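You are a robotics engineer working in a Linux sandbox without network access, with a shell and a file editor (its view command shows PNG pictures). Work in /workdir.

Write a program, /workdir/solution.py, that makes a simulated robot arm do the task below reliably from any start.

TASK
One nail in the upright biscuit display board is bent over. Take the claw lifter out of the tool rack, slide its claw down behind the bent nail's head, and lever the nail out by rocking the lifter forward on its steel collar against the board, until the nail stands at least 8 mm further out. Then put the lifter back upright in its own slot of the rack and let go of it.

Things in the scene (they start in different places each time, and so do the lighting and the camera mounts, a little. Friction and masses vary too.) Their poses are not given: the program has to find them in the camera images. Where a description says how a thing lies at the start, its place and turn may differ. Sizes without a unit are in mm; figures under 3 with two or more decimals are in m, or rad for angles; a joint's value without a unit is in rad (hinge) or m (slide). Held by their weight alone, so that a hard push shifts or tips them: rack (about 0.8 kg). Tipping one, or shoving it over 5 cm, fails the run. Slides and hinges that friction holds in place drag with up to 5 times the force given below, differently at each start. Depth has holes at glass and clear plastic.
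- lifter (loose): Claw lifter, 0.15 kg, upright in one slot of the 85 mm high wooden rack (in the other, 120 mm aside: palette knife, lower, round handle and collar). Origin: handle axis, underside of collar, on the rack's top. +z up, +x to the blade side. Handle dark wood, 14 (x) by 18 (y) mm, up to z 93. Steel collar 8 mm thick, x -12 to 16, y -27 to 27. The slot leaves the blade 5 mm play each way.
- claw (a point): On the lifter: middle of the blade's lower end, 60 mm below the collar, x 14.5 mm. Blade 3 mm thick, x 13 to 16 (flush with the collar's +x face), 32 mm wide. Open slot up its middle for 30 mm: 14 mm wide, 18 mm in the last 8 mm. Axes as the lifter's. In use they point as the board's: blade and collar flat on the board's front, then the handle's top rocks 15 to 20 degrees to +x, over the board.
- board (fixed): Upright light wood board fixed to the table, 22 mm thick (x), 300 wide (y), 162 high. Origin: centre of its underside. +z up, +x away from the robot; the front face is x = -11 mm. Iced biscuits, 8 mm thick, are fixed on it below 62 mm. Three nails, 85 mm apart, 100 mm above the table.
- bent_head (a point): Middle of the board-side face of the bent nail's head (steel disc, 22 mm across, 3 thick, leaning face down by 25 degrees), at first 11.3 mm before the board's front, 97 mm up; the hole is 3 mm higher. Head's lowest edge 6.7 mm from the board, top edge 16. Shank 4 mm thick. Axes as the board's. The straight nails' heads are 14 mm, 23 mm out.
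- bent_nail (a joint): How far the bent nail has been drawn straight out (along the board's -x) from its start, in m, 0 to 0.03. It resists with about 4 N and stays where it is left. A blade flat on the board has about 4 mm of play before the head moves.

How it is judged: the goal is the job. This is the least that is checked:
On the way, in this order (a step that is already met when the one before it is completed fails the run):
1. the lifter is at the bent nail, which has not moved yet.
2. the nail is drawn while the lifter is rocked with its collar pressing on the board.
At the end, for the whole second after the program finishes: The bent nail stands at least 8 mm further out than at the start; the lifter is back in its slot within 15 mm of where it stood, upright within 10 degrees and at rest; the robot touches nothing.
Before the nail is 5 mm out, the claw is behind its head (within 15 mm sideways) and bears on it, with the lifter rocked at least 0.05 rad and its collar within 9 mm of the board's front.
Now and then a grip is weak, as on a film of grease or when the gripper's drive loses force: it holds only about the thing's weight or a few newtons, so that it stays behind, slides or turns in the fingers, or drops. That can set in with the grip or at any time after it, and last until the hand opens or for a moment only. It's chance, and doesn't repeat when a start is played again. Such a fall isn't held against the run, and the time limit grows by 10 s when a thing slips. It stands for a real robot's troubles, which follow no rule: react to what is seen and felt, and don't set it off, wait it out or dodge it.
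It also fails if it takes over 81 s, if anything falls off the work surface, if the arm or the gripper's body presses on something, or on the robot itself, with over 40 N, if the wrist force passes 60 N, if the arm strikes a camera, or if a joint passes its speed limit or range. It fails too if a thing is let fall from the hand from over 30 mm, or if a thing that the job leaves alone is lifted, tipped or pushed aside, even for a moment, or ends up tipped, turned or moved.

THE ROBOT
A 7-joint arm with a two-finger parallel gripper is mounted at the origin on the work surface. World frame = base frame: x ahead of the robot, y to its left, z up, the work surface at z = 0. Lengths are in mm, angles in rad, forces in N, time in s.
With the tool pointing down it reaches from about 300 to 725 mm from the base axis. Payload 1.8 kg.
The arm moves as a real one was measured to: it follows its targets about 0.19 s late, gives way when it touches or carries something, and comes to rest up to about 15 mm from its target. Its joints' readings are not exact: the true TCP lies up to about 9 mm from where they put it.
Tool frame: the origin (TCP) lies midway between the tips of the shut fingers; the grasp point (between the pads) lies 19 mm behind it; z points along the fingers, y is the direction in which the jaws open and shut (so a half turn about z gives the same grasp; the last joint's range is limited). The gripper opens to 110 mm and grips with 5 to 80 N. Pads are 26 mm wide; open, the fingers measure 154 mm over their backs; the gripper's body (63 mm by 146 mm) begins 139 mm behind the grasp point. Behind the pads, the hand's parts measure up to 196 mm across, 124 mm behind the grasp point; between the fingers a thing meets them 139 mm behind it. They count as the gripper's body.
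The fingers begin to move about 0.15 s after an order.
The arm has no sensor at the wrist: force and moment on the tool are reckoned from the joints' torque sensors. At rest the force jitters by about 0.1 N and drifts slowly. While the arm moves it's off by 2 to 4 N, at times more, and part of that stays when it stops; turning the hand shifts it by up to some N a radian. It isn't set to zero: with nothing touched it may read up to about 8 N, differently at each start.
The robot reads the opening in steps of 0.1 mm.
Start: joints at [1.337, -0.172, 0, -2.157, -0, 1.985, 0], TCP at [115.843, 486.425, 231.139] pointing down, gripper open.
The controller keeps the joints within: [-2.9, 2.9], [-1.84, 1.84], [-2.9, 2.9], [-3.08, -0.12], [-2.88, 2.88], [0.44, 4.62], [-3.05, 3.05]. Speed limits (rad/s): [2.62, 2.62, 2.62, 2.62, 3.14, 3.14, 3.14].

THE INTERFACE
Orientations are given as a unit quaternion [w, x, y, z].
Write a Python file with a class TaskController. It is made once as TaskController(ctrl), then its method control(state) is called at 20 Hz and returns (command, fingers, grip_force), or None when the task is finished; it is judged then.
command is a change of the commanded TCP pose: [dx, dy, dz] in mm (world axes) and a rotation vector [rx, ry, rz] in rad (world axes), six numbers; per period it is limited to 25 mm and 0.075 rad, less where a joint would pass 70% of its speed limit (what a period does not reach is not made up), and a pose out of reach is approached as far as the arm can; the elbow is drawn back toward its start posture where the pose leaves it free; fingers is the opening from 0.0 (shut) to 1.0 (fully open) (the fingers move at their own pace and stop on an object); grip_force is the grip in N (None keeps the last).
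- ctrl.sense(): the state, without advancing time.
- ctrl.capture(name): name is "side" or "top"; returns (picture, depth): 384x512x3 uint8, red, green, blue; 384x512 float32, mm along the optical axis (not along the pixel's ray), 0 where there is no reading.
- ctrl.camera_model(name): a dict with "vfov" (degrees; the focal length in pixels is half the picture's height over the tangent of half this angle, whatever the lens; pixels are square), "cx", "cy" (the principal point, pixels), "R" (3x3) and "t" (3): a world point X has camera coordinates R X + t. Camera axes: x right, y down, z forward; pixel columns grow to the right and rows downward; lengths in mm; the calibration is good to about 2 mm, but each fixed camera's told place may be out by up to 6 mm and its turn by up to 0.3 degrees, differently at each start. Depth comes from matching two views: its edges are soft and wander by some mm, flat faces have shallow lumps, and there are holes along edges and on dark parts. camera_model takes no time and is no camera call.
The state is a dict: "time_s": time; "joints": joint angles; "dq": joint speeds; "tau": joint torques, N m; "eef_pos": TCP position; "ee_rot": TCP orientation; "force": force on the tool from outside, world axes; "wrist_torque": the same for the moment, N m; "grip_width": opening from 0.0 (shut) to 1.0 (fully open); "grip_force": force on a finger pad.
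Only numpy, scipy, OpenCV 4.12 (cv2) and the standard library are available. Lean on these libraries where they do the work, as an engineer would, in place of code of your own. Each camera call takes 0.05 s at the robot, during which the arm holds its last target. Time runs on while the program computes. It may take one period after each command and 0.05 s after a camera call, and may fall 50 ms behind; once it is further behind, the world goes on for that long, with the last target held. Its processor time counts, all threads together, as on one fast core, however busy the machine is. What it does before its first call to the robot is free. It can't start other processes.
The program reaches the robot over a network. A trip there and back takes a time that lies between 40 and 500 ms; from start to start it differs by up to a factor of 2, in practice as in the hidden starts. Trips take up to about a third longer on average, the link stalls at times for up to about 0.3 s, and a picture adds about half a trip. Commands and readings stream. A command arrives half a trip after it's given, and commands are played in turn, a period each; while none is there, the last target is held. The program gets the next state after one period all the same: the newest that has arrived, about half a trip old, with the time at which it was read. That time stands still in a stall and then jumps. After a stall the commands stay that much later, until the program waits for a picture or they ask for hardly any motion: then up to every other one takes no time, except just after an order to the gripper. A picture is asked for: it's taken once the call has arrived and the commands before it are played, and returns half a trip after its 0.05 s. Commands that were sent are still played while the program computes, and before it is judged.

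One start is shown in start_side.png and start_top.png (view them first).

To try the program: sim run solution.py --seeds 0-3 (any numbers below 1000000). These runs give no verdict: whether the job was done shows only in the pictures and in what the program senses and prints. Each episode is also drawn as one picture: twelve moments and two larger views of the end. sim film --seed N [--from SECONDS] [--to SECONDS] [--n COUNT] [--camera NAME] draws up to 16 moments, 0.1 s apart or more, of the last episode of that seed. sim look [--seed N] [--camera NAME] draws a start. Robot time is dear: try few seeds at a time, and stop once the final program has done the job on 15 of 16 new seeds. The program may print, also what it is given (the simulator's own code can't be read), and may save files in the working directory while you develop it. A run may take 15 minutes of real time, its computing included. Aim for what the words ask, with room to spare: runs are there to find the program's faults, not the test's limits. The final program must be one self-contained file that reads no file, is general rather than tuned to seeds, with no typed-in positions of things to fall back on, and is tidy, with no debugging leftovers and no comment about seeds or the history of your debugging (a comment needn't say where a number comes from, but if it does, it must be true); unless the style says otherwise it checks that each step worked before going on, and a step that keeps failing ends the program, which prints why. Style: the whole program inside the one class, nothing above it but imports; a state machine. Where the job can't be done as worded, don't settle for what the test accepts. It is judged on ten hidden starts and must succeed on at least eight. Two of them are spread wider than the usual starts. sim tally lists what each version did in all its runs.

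View /workdir/start_side.png

View /workdir/start_top.png

```bash
cd /workdir; ls -la; sim --help; sim run --help; sim look --help; sim film --help; nproc; python3 -c "import matplotlib; print('mpl')"
```

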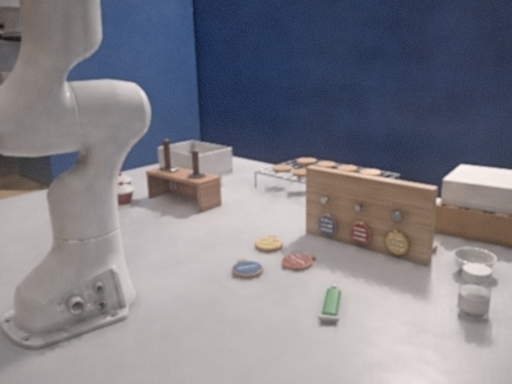

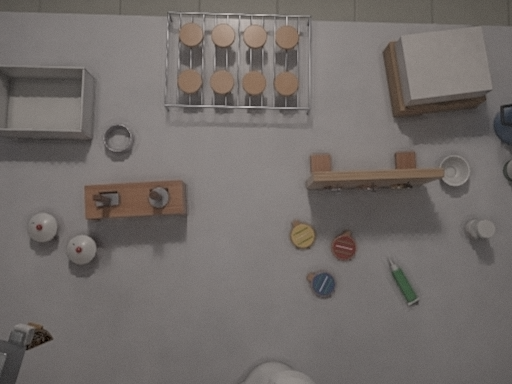

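```text
total 492
drwxr-xr-x  3 agent agent   4096 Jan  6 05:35 .
drwxr-xr-x 23 root  root    4096 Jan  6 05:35 ..
drwxr-xr-x  2 agent agent   4096 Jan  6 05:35 pics
-rw-r--r--  1 agent agent 242929 Jan  1  1970 start_side.png
-rw-r--r--  1 agent agent 245478 Jan  1  1970 start_top.png
usage: sim [-h] {run,look,film,tally} ...

positional arguments:
  {run,look,film,tally}

options:
  -h, --help            show this help message and exit
usage: sim run [-h] [--seeds SEEDS] [--film] program

positional arguments:
  program

options:
  -h, --help     show this help message and exit
  --seeds SEEDS
  --film
usage: sim look [-h] [--seed SEED] [--camera CAMERA]

options:
  -h, --help       show this help message and exit
  --seed SEED
  --camera CAMERA
usage: sim film [-h] [--seed SEED] [--from START] [--to STOP] [--n N]
                [--camera CAMERA]

options:
  -h, --help       show this help message and exit
  --seed SEED
  --from START
  --to STOP
  --n N
  --camera CAMERA
4
Traceback (most recent call last):
  File "<string>", line 1, in <module>
    import matplotlib; print('mpl')
    ^^^^^^^^^^^^^^^^^
ModuleNotFoundError: No module named 'matplotlib'
```

```bash
cd /workdir; mkdir -p data; cat > grab.py <<'E'
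import numpy as np, pickle, time, os
class TaskController:
    def __init__(s, ctrl):
        s.c=ctrl
    def control(s, st):
        d={'st':st}
        for n in ('side','top'):
            d[n]=[s.c.capture(n) for i in range(3)]
            d[n+'_m']=s.c.camera_model(n)
            print(n, s.c.sense()['time_s'])
        k=len(os.listdir('/workdir/data'))
        pickle.dump(d,open('/workdir/data/g%d.pk'%k,'wb'))
        print(k, st, d['side_m'], d['top_m'])
        return None
E
sim run grab.py --seeds 0-7; ls data pics; sim tally
```

```text
seed 0: ran (2.51 s)
  peaks (forces smoothed over 0.04 s; joint_speed as a share of its limit): {'wrist_N': 0.06, 'joint_speed': 0.0}
  printed:
    side 0.5833
    top 1.1667
    0 {'time_s': 0.0, 'joints': array([ 1.33698881e+00, -1.72591096e-01, -7.86639687e-04, -2.15582411e+00,
            7.58285496e-09,  1.98525695e+00,  1.93183882e-05]), 'dq': array([-0.00249183, -0.00112306, -0.00203184, -0.00059432,  0.00107432,
            0.00318391,  0.00044482]), 'tau': array([  0.988219  , -28.72298475,   0.83491251,  25.79768428,
             1.20725265,   2.1696951 ,  -0.16791776]), 'eef_pos': array([116.34012567, 486.87355386, 232.0106381 ]), 'ee_rot': array([-6.79933106e-04,  7.85001456e-01,  6.19493088e-01,  7.52516022e-04]), 'force': array([ 2.10255577,  2.43826406, -3.98184525]), 'wrist_torque': array([ 0.32083005, -0.54158526, -0.16346297]), 'grip_force': 0.0, 'grip_width': 0.9995294117647058} {'vfov': 43.01576497351891, 'cx': 252.2132448635877, 'cy': 185.83481765953212, 'R': array([[ 0.6832038 , -0.73016721,  0.00940254],
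           [-0.20464735, -0.20381314, -0.95738167],
           [ 0.70096507,  0.65216259, -0.2886727 ]]), 't': array([-308.5072003 ,  183.96184601,  864.24716105])} {'vfov': 40.87150768895691, 'cx': 266.8764636106466, 'cy': 193.0252370170955, 'R': array([[-0.00734825, -0.99997141,  0.00178518],
           [-0.99605998,  0.0071617 , -0.08839249],
           [ 0.08837718, -0.00242768, -0.99608412]]), 't': array([  34.18953765,  484.98186915, 1271.27244601])}
seed 1: ran (2.97 s)
  peaks (forces smoothed over 0.04 s; joint_speed as a share of its limit): {'wrist_N': 0.06, 'joint_speed': 0.0}
  printed:
    side 0.7333
    top 1.5917
    3 {'time_s': 0.0, 'joints': array([ 1.33700121e+00, -1.72579729e-01, -8.03936821e-04, -2.15583646e+00,
            3.51128789e-06,  1.98528976e+00, -5.19711674e-06]), 'dq': array([-0.00212018, -0.0001792 ,  0.00281707,  0.00160435,  0.00139335,
            0.00125475,  0.00117295]), 'tau': array([  0.59101169, -26.9917538 ,   0.50586561,  26.19516713,
             0.75852204,   3.19736834,  -0.14577457]), 'eef_pos': array([116.34229036, 486.87818499, 232.00201056]), 'ee_rot': array([-6.85159966e-04,  7.84995732e-01,  6.19500332e-01,  7.54183251e-04]), 'force': array([-0.07972894, -3.46727708, -1.05760677]), 'wrist_torque': array([-0.16646001,  0.03845641, -0.13486358]), 'grip_force': 0.0, 'grip_width': 0.9995294117647058} {'vfov': 43.01576497351891, 'cx': 252.2132448635877, 'cy': 185.83481765953212, 'R': array([[ 0.67558061, -0.73685657, -0.02516398],
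           [-0.2382597 , -0.1858926 , -0.95324512],
           [ 0.69772713,  0.64998949, -0.30114866]]), 't': array([-290.23209314,  199.94677483,  862.13389133])} {'vfov': 40.87150768895691, 'cx': 266.8764636106466, 'cy': 193.0252370170955, 'R': array([[-0.02010888, -0.99979326, -0.00301074],
           [-0.99505656,  0.02030635, -0.09721162],
           [ 0.09725266,  0.00104104, -0.99525918]]), 't': array([  55.47743396,  480.12350194, 1289.43378151])}
seed 2: ran (2.6 s)
  peaks (forces smoothed over 0.04 s; joint_speed as a share of its limit): {'wrist_N': 0.06, 'joint_speed': 0.0}
  printed:
    side 0.5917
    top 1.2417
    2 {'time_s': 0.0, 'joints': array([ 1.33701790e+00, -1.72579305e-01, -7.95959691e-04, -2.15582527e+00,
           -9.98291685e-06,  1.98529971e+00,  3.06876403e-06]), 'dq': array([ 1.63401047e-03,  8.34839542e-04,  1.59609305e-03, -2.44717384e-03,
            1.07960430e-03, -4.20532470e-05,  3.87325074e-04]), 'tau': array([ 8.18205005e-02, -2.85297227e+01,  2.37606596e-02,  2.66771587e+01,
            4.90561026e-01,  2.89364576e+00, -4.87987179e-02]), 'eef_pos': array([116.33609466, 486.88808906, 232.00797978]), 'ee_rot': array([-6.86201587e-04,  7.84989000e-01,  6.19508847e-01,  7.66555288e-04]), 'force': array([-0.1715327 , -0.38165638, -3.72124404]), 'wrist_torque': array([ 0.10827027,  0.2702406 , -0.03450674]), 'grip_force': 0.0, 'grip_width': 0.9995294117647058} {'vfov': 43.01576497351891, 'cx': 252.2132448635877, 'cy': 185.83481765953212, 'R': array([[ 0.66876679, -0.7433981 ,  0.01050002],
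           [-0.22606385, -0.2167825 , -0.94968441],
           [ 0.70826981,  0.63274372, -0.31303237]]), 't': array([-308.10203056,  200.63731635,  865.42102183])} {'vfov': 40.87150768895691, 'cx': 266.8764636106466, 'cy': 193.0252370170955, 'R': array([[ 0.01457536, -0.99959857,  0.02429529],
           [-0.99552343, -0.01677665, -0.09301421],
           [ 0.09338447, -0.02283082, -0.99536832]]), 't': array([  23.54062201,  488.50735624, 1296.61010128])}
seed 3: ran (2.53 s)
  peaks (forces smoothed over 0.04 s; joint_speed as a share of its limit): {'wrist_N': 0.06, 'joint_speed': 0.0}
  printed:
    side 0.5583
    top 1.1833
    1 {'time_s': 0.0, 'joints': array([ 1.33700587e+00, -1.72581537e-01, -8.08347769e-04, -2.15582668e+00,
            2.02044574e-05,  1.98528322e+00,  6.97979393e-06]), 'dq': array([ 3.07369439e-04,  1.33643976e-03, -4.28550261e-04, -1.85542679e-03,
           -1.51714394e-04, -2.22081211e-03,  5.58906539e-05]), 'tau': array([  0.7799197 , -25.97311502,   0.67569973,  23.77600658,
             0.91759726,   2.17564465,  -0.05017674]), 'eef_pos': array([116.33794306, 486.88136062, 232.00696734]), 'ee_rot': array([-6.93026867e-04,  7.85001481e-01,  6.19493043e-01,  7.51191211e-04]), 'force': array([1.49832145, 0.75231998, 1.62113933]), 'wrist_torque': array([ 0.10629285, -0.12599498, -0.04754511]), 'grip_force': 0.0, 'grip_width': 0.9995294117647058} {'vfov': 43.01576497351891, 'cx': 252.2132448635877, 'cy': 185.83481765953212, 'R': array([[ 0.66948742, -0.7426996 ,  0.013561  ],
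           [-0.20084531, -0.19856254, -0.95928832],
           [ 0.71515575,  0.6395078 , -0.28210285]]), 't': array([-293.20739763,  191.37875996,  856.56337348])} {'vfov': 40.87150768895691, 'cx': 266.8764636106466, 'cy': 193.0252370170955, 'R': array([[ 0.0233893 , -0.99969705, -0.00766536],
           [-0.99761233, -0.02284078, -0.06517614],
           [ 0.06498131,  0.00917148, -0.99784433]]), 't': array([  45.92208583,  465.13881179, 1308.53395753])}
seed 4: ran (2.39 s)
  peaks (forces smoothed over 0.04 s; joint_speed as a share of its limit): {'wrist_N': 0.06, 'joint_speed': 0.0}
  printed:
    side 0.5
    top 1.05
    5 {'time_s': 0.0, 'joints': array([ 1.33700413e+00, -1.72579207e-01, -7.99462097e-04, -2.15581673e+00,
            6.09855558e-06,  1.98528238e+00, -1.99354940e-05]), 'dq': array([-6.85129624e-04, -1.19910164e-03, -1.09378633e-03,  5.07873724e-06,
            8.23037948e-04, -1.18352099e-03,  4.93010246e-05]), 'tau': array([ -1.74776296, -27.2479679 ,  -1.81313066,  26.01821536,
            -0.22162735,   3.15958068,  -0.2874482 ]), 'eef_pos': array([116.33943034, 486.88482139, 232.01043613]), 'ee_rot': array([-6.89447340e-04,  7.84989214e-01,  6.19508583e-01,  7.58330406e-04]), 'force': array([-4.58900509, -1.07366876, -0.99157233]), 'wrist_torque': array([-0.10150475,  0.71127787, -0.25949049]), 'grip_force': 0.0, 'grip_width': 0.9995294117647058} {'vfov': 43.01576497351891, 'cx': 252.2132448635877, 'cy': 185.83481765953212, 'R': array([[ 7.04125436e-01, -7.10075535e-01,  3.24203379e-04],
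           [-2.18590543e-01, -2.17193215e-01, -9.51338679e-01],
           [ 6.75592736e-01,  6.69790894e-01, -3.08147064e-01]]), 't': array([-301.85420846,  194.42677055,  884.00839795])} {'vfov': 40.87150768895691, 'cx': 266.8764636106466, 'cy': 193.0252370170955, 'R': array([[ 0.0120233 , -0.99983477, -0.01363356],
           [-0.99489228, -0.01059504, -0.10038476],
           [ 0.10022373,  0.01477088, -0.99485528]]), 't': array([  45.1845075 ,  486.90949015, 1290.69623572])}
seed 5: ran (2.47 s)
  peaks (forces smoothed over 0.04 s; joint_speed as a share of its limit): {'wrist_N': 0.06, 'joint_speed': 0.0}
  printed:
    side 0.5333
    top 1.1167
    4 {'time_s': 0.0, 'joints': array([ 1.33700681e+00, -1.72592359e-01, -8.02687154e-04, -2.15584559e+00,
            8.45470952e-06,  1.98526679e+00, -2.36920967e-05]), 'dq': array([-0.00119689, -0.00232337,  0.00084586, -0.00063394,  0.00096856,
           -0.00387986, -0.00142424]), 'tau': array([ -0.16052177, -27.48069567,  -0.29632078,  26.39694196,
             1.25764253,   3.59311605,   0.50132443]), 'eef_pos': array([116.33515424, 486.86897651, 232.00196974]), 'ee_rot': array([-6.80821073e-04,  7.84988510e-01,  6.19509500e-01,  7.45206146e-04]), 'force': array([-0.10881475, -2.62528224, -0.75441404]), 'wrist_torque': array([-0.73618951, -0.11324729,  0.50972666]), 'grip_force': 0.0, 'grip_width': 0.9995294117647058} {'vfov': 43.01576497351891, 'cx': 252.2132448635877, 'cy': 185.83481765953212, 'R': array([[ 0.6710016 , -0.74098979, -0.02628656],
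           [-0.22559116, -0.17025495, -0.95922984],
           [ 0.7063041 ,  0.64957477, -0.28140209]]), 't': array([-285.33992057,  219.48661727,  871.82338684])} {'vfov': 40.87150768895691, 'cx': 266.8764636106466, 'cy': 193.0252370170955, 'R': array([[-0.01618842, -0.99974026,  0.01604225],
           [-0.99634436,  0.0147833 , -0.08413898],
           [ 0.08387997, -0.01734568, -0.99632489]]), 't': array([  40.89032116,  472.42481666, 1286.85912691])}
seed 6: ran (2.58 s)
  peaks (forces smoothed over 0.04 s; joint_speed as a share of its limit): {'wrist_N': 0.06, 'joint_speed': 0.0}
  printed:
    side 0.5083
    top 1.225
    6 {'time_s': 0.0, 'joints': array([ 1.33698769e+00, -1.72594396e-01, -8.03135144e-04, -2.15583200e+00,
           -1.41048280e-05,  1.98529757e+00, -2.23228511e-06]), 'dq': array([ 0.00021724, -0.00139806, -0.00073803,  0.00019307,  0.00036557,
           -0.0013388 ,  0.00028999]), 'tau': array([ -0.95348603, -26.62122591,  -1.04863912,  23.60820772,
             0.63138977,   1.67588267,   0.30297182]), 'eef_pos': array([116.35477319, 486.88147512, 232.0121562 ]), 'ee_rot': array([-6.87118319e-04,  7.84998390e-01,  6.19496943e-01,  7.69794584e-04]), 'force': array([-0.6109484 ,  3.75342929,  0.28530935]), 'wrist_torque': array([0.52382993, 0.06192151, 0.31845545]), 'grip_force': 0.0, 'grip_width': 0.9995294117647058} {'vfov': 43.01576497351891, 'cx': 252.2132448635877, 'cy': 185.83481765953212, 'R': array([[ 0.69314931, -0.72018175,  0.02970307],
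           [-0.18176258, -0.21452001, -0.95965803],
           [ 0.6975001 ,  0.6597874 , -0.27959649]]), 't': array([-306.24315388,  197.94558761,  868.07986047])} {'vfov': 40.87150768895691, 'cx': 266.8764636106466, 'cy': 193.0252370170955, 'R': array([[ 0.01272002, -0.9999152 ,  0.00279215],
           [-0.99721944, -0.01289068, -0.07339772],
           [ 0.07342749, -0.00185077, -0.99729884]]), 't': array([  21.55276241,  487.03974547, 1291.43296885])}
seed 7: ran (2.82 s)
  peaks (forces smoothed over 0.04 s; joint_speed as a share of its limit): {'wrist_N': 0.06, 'joint_speed': 0.0}
  printed:
    side 0.6833
    top 1.45
    7 {'time_s': 0.0, 'joints': array([ 1.33699224e+00, -1.72578784e-01, -8.05777855e-04, -2.15585035e+00,
            6.19854057e-06,  1.98527081e+00, -2.88423670e-06]), 'dq': array([ 0.00016475,  0.00015261,  0.00215867, -0.00205089,  0.00078484,
            0.00031989, -0.00090244]), 'tau': array([ 7.98510488e-01, -2.66654461e+01,  6.71913516e-01,  2.55216582e+01,
            1.01702558e+00,  3.04474916e+00,  2.42179641e-02]), 'eef_pos': array([116.34383577, 486.86484138, 231.99327504]), 'ee_rot': array([-6.75779425e-04,  7.85000137e-01,  6.19494778e-01,  7.40062798e-04]), 'force': array([ 0.88914941, -2.54071998,  0.09068379]), 'wrist_torque': array([-0.28970314, -0.09569057,  0.04015561]), 'grip_force': 0.0, 'grip_width': 0.9995294117647058} {'vfov': 43.01576497351891, 'cx': 252.2132448635877, 'cy': 185.83481765953212, 'R': array([[ 0.68795104, -0.72521699, -0.02799425],
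           [-0.2414536 , -0.19233029, -0.95116204],
           [ 0.68441473,  0.66111223, -0.30742008]]), 't': array([-276.89672178,  190.93664302,  894.80988641])} {'vfov': 40.87150768895691, 'cx': 266.8764636106466, 'cy': 193.0252370170955, 'R': array([[ 0.02980121, -0.99947676, -0.01257321],
           [-0.99452582, -0.02838856, -0.10056089],
           [ 0.10015133,  0.01550122, -0.99485146]]), 't': array([  41.01392103,  481.49062005, 1271.79073404])}
8 run
data:
g0.pk
g1.pk
g2.pk
g3.pk
g4.pk
g5.pk
g6.pk
g7.pk

pics:
version 1, grab.py: 8 runs, on seeds 0-7; peak wrist force 0 N, highest fall 0 mm, largest shift of a thing to be left alone 0 mm
The program as it stands hasn't run.
```

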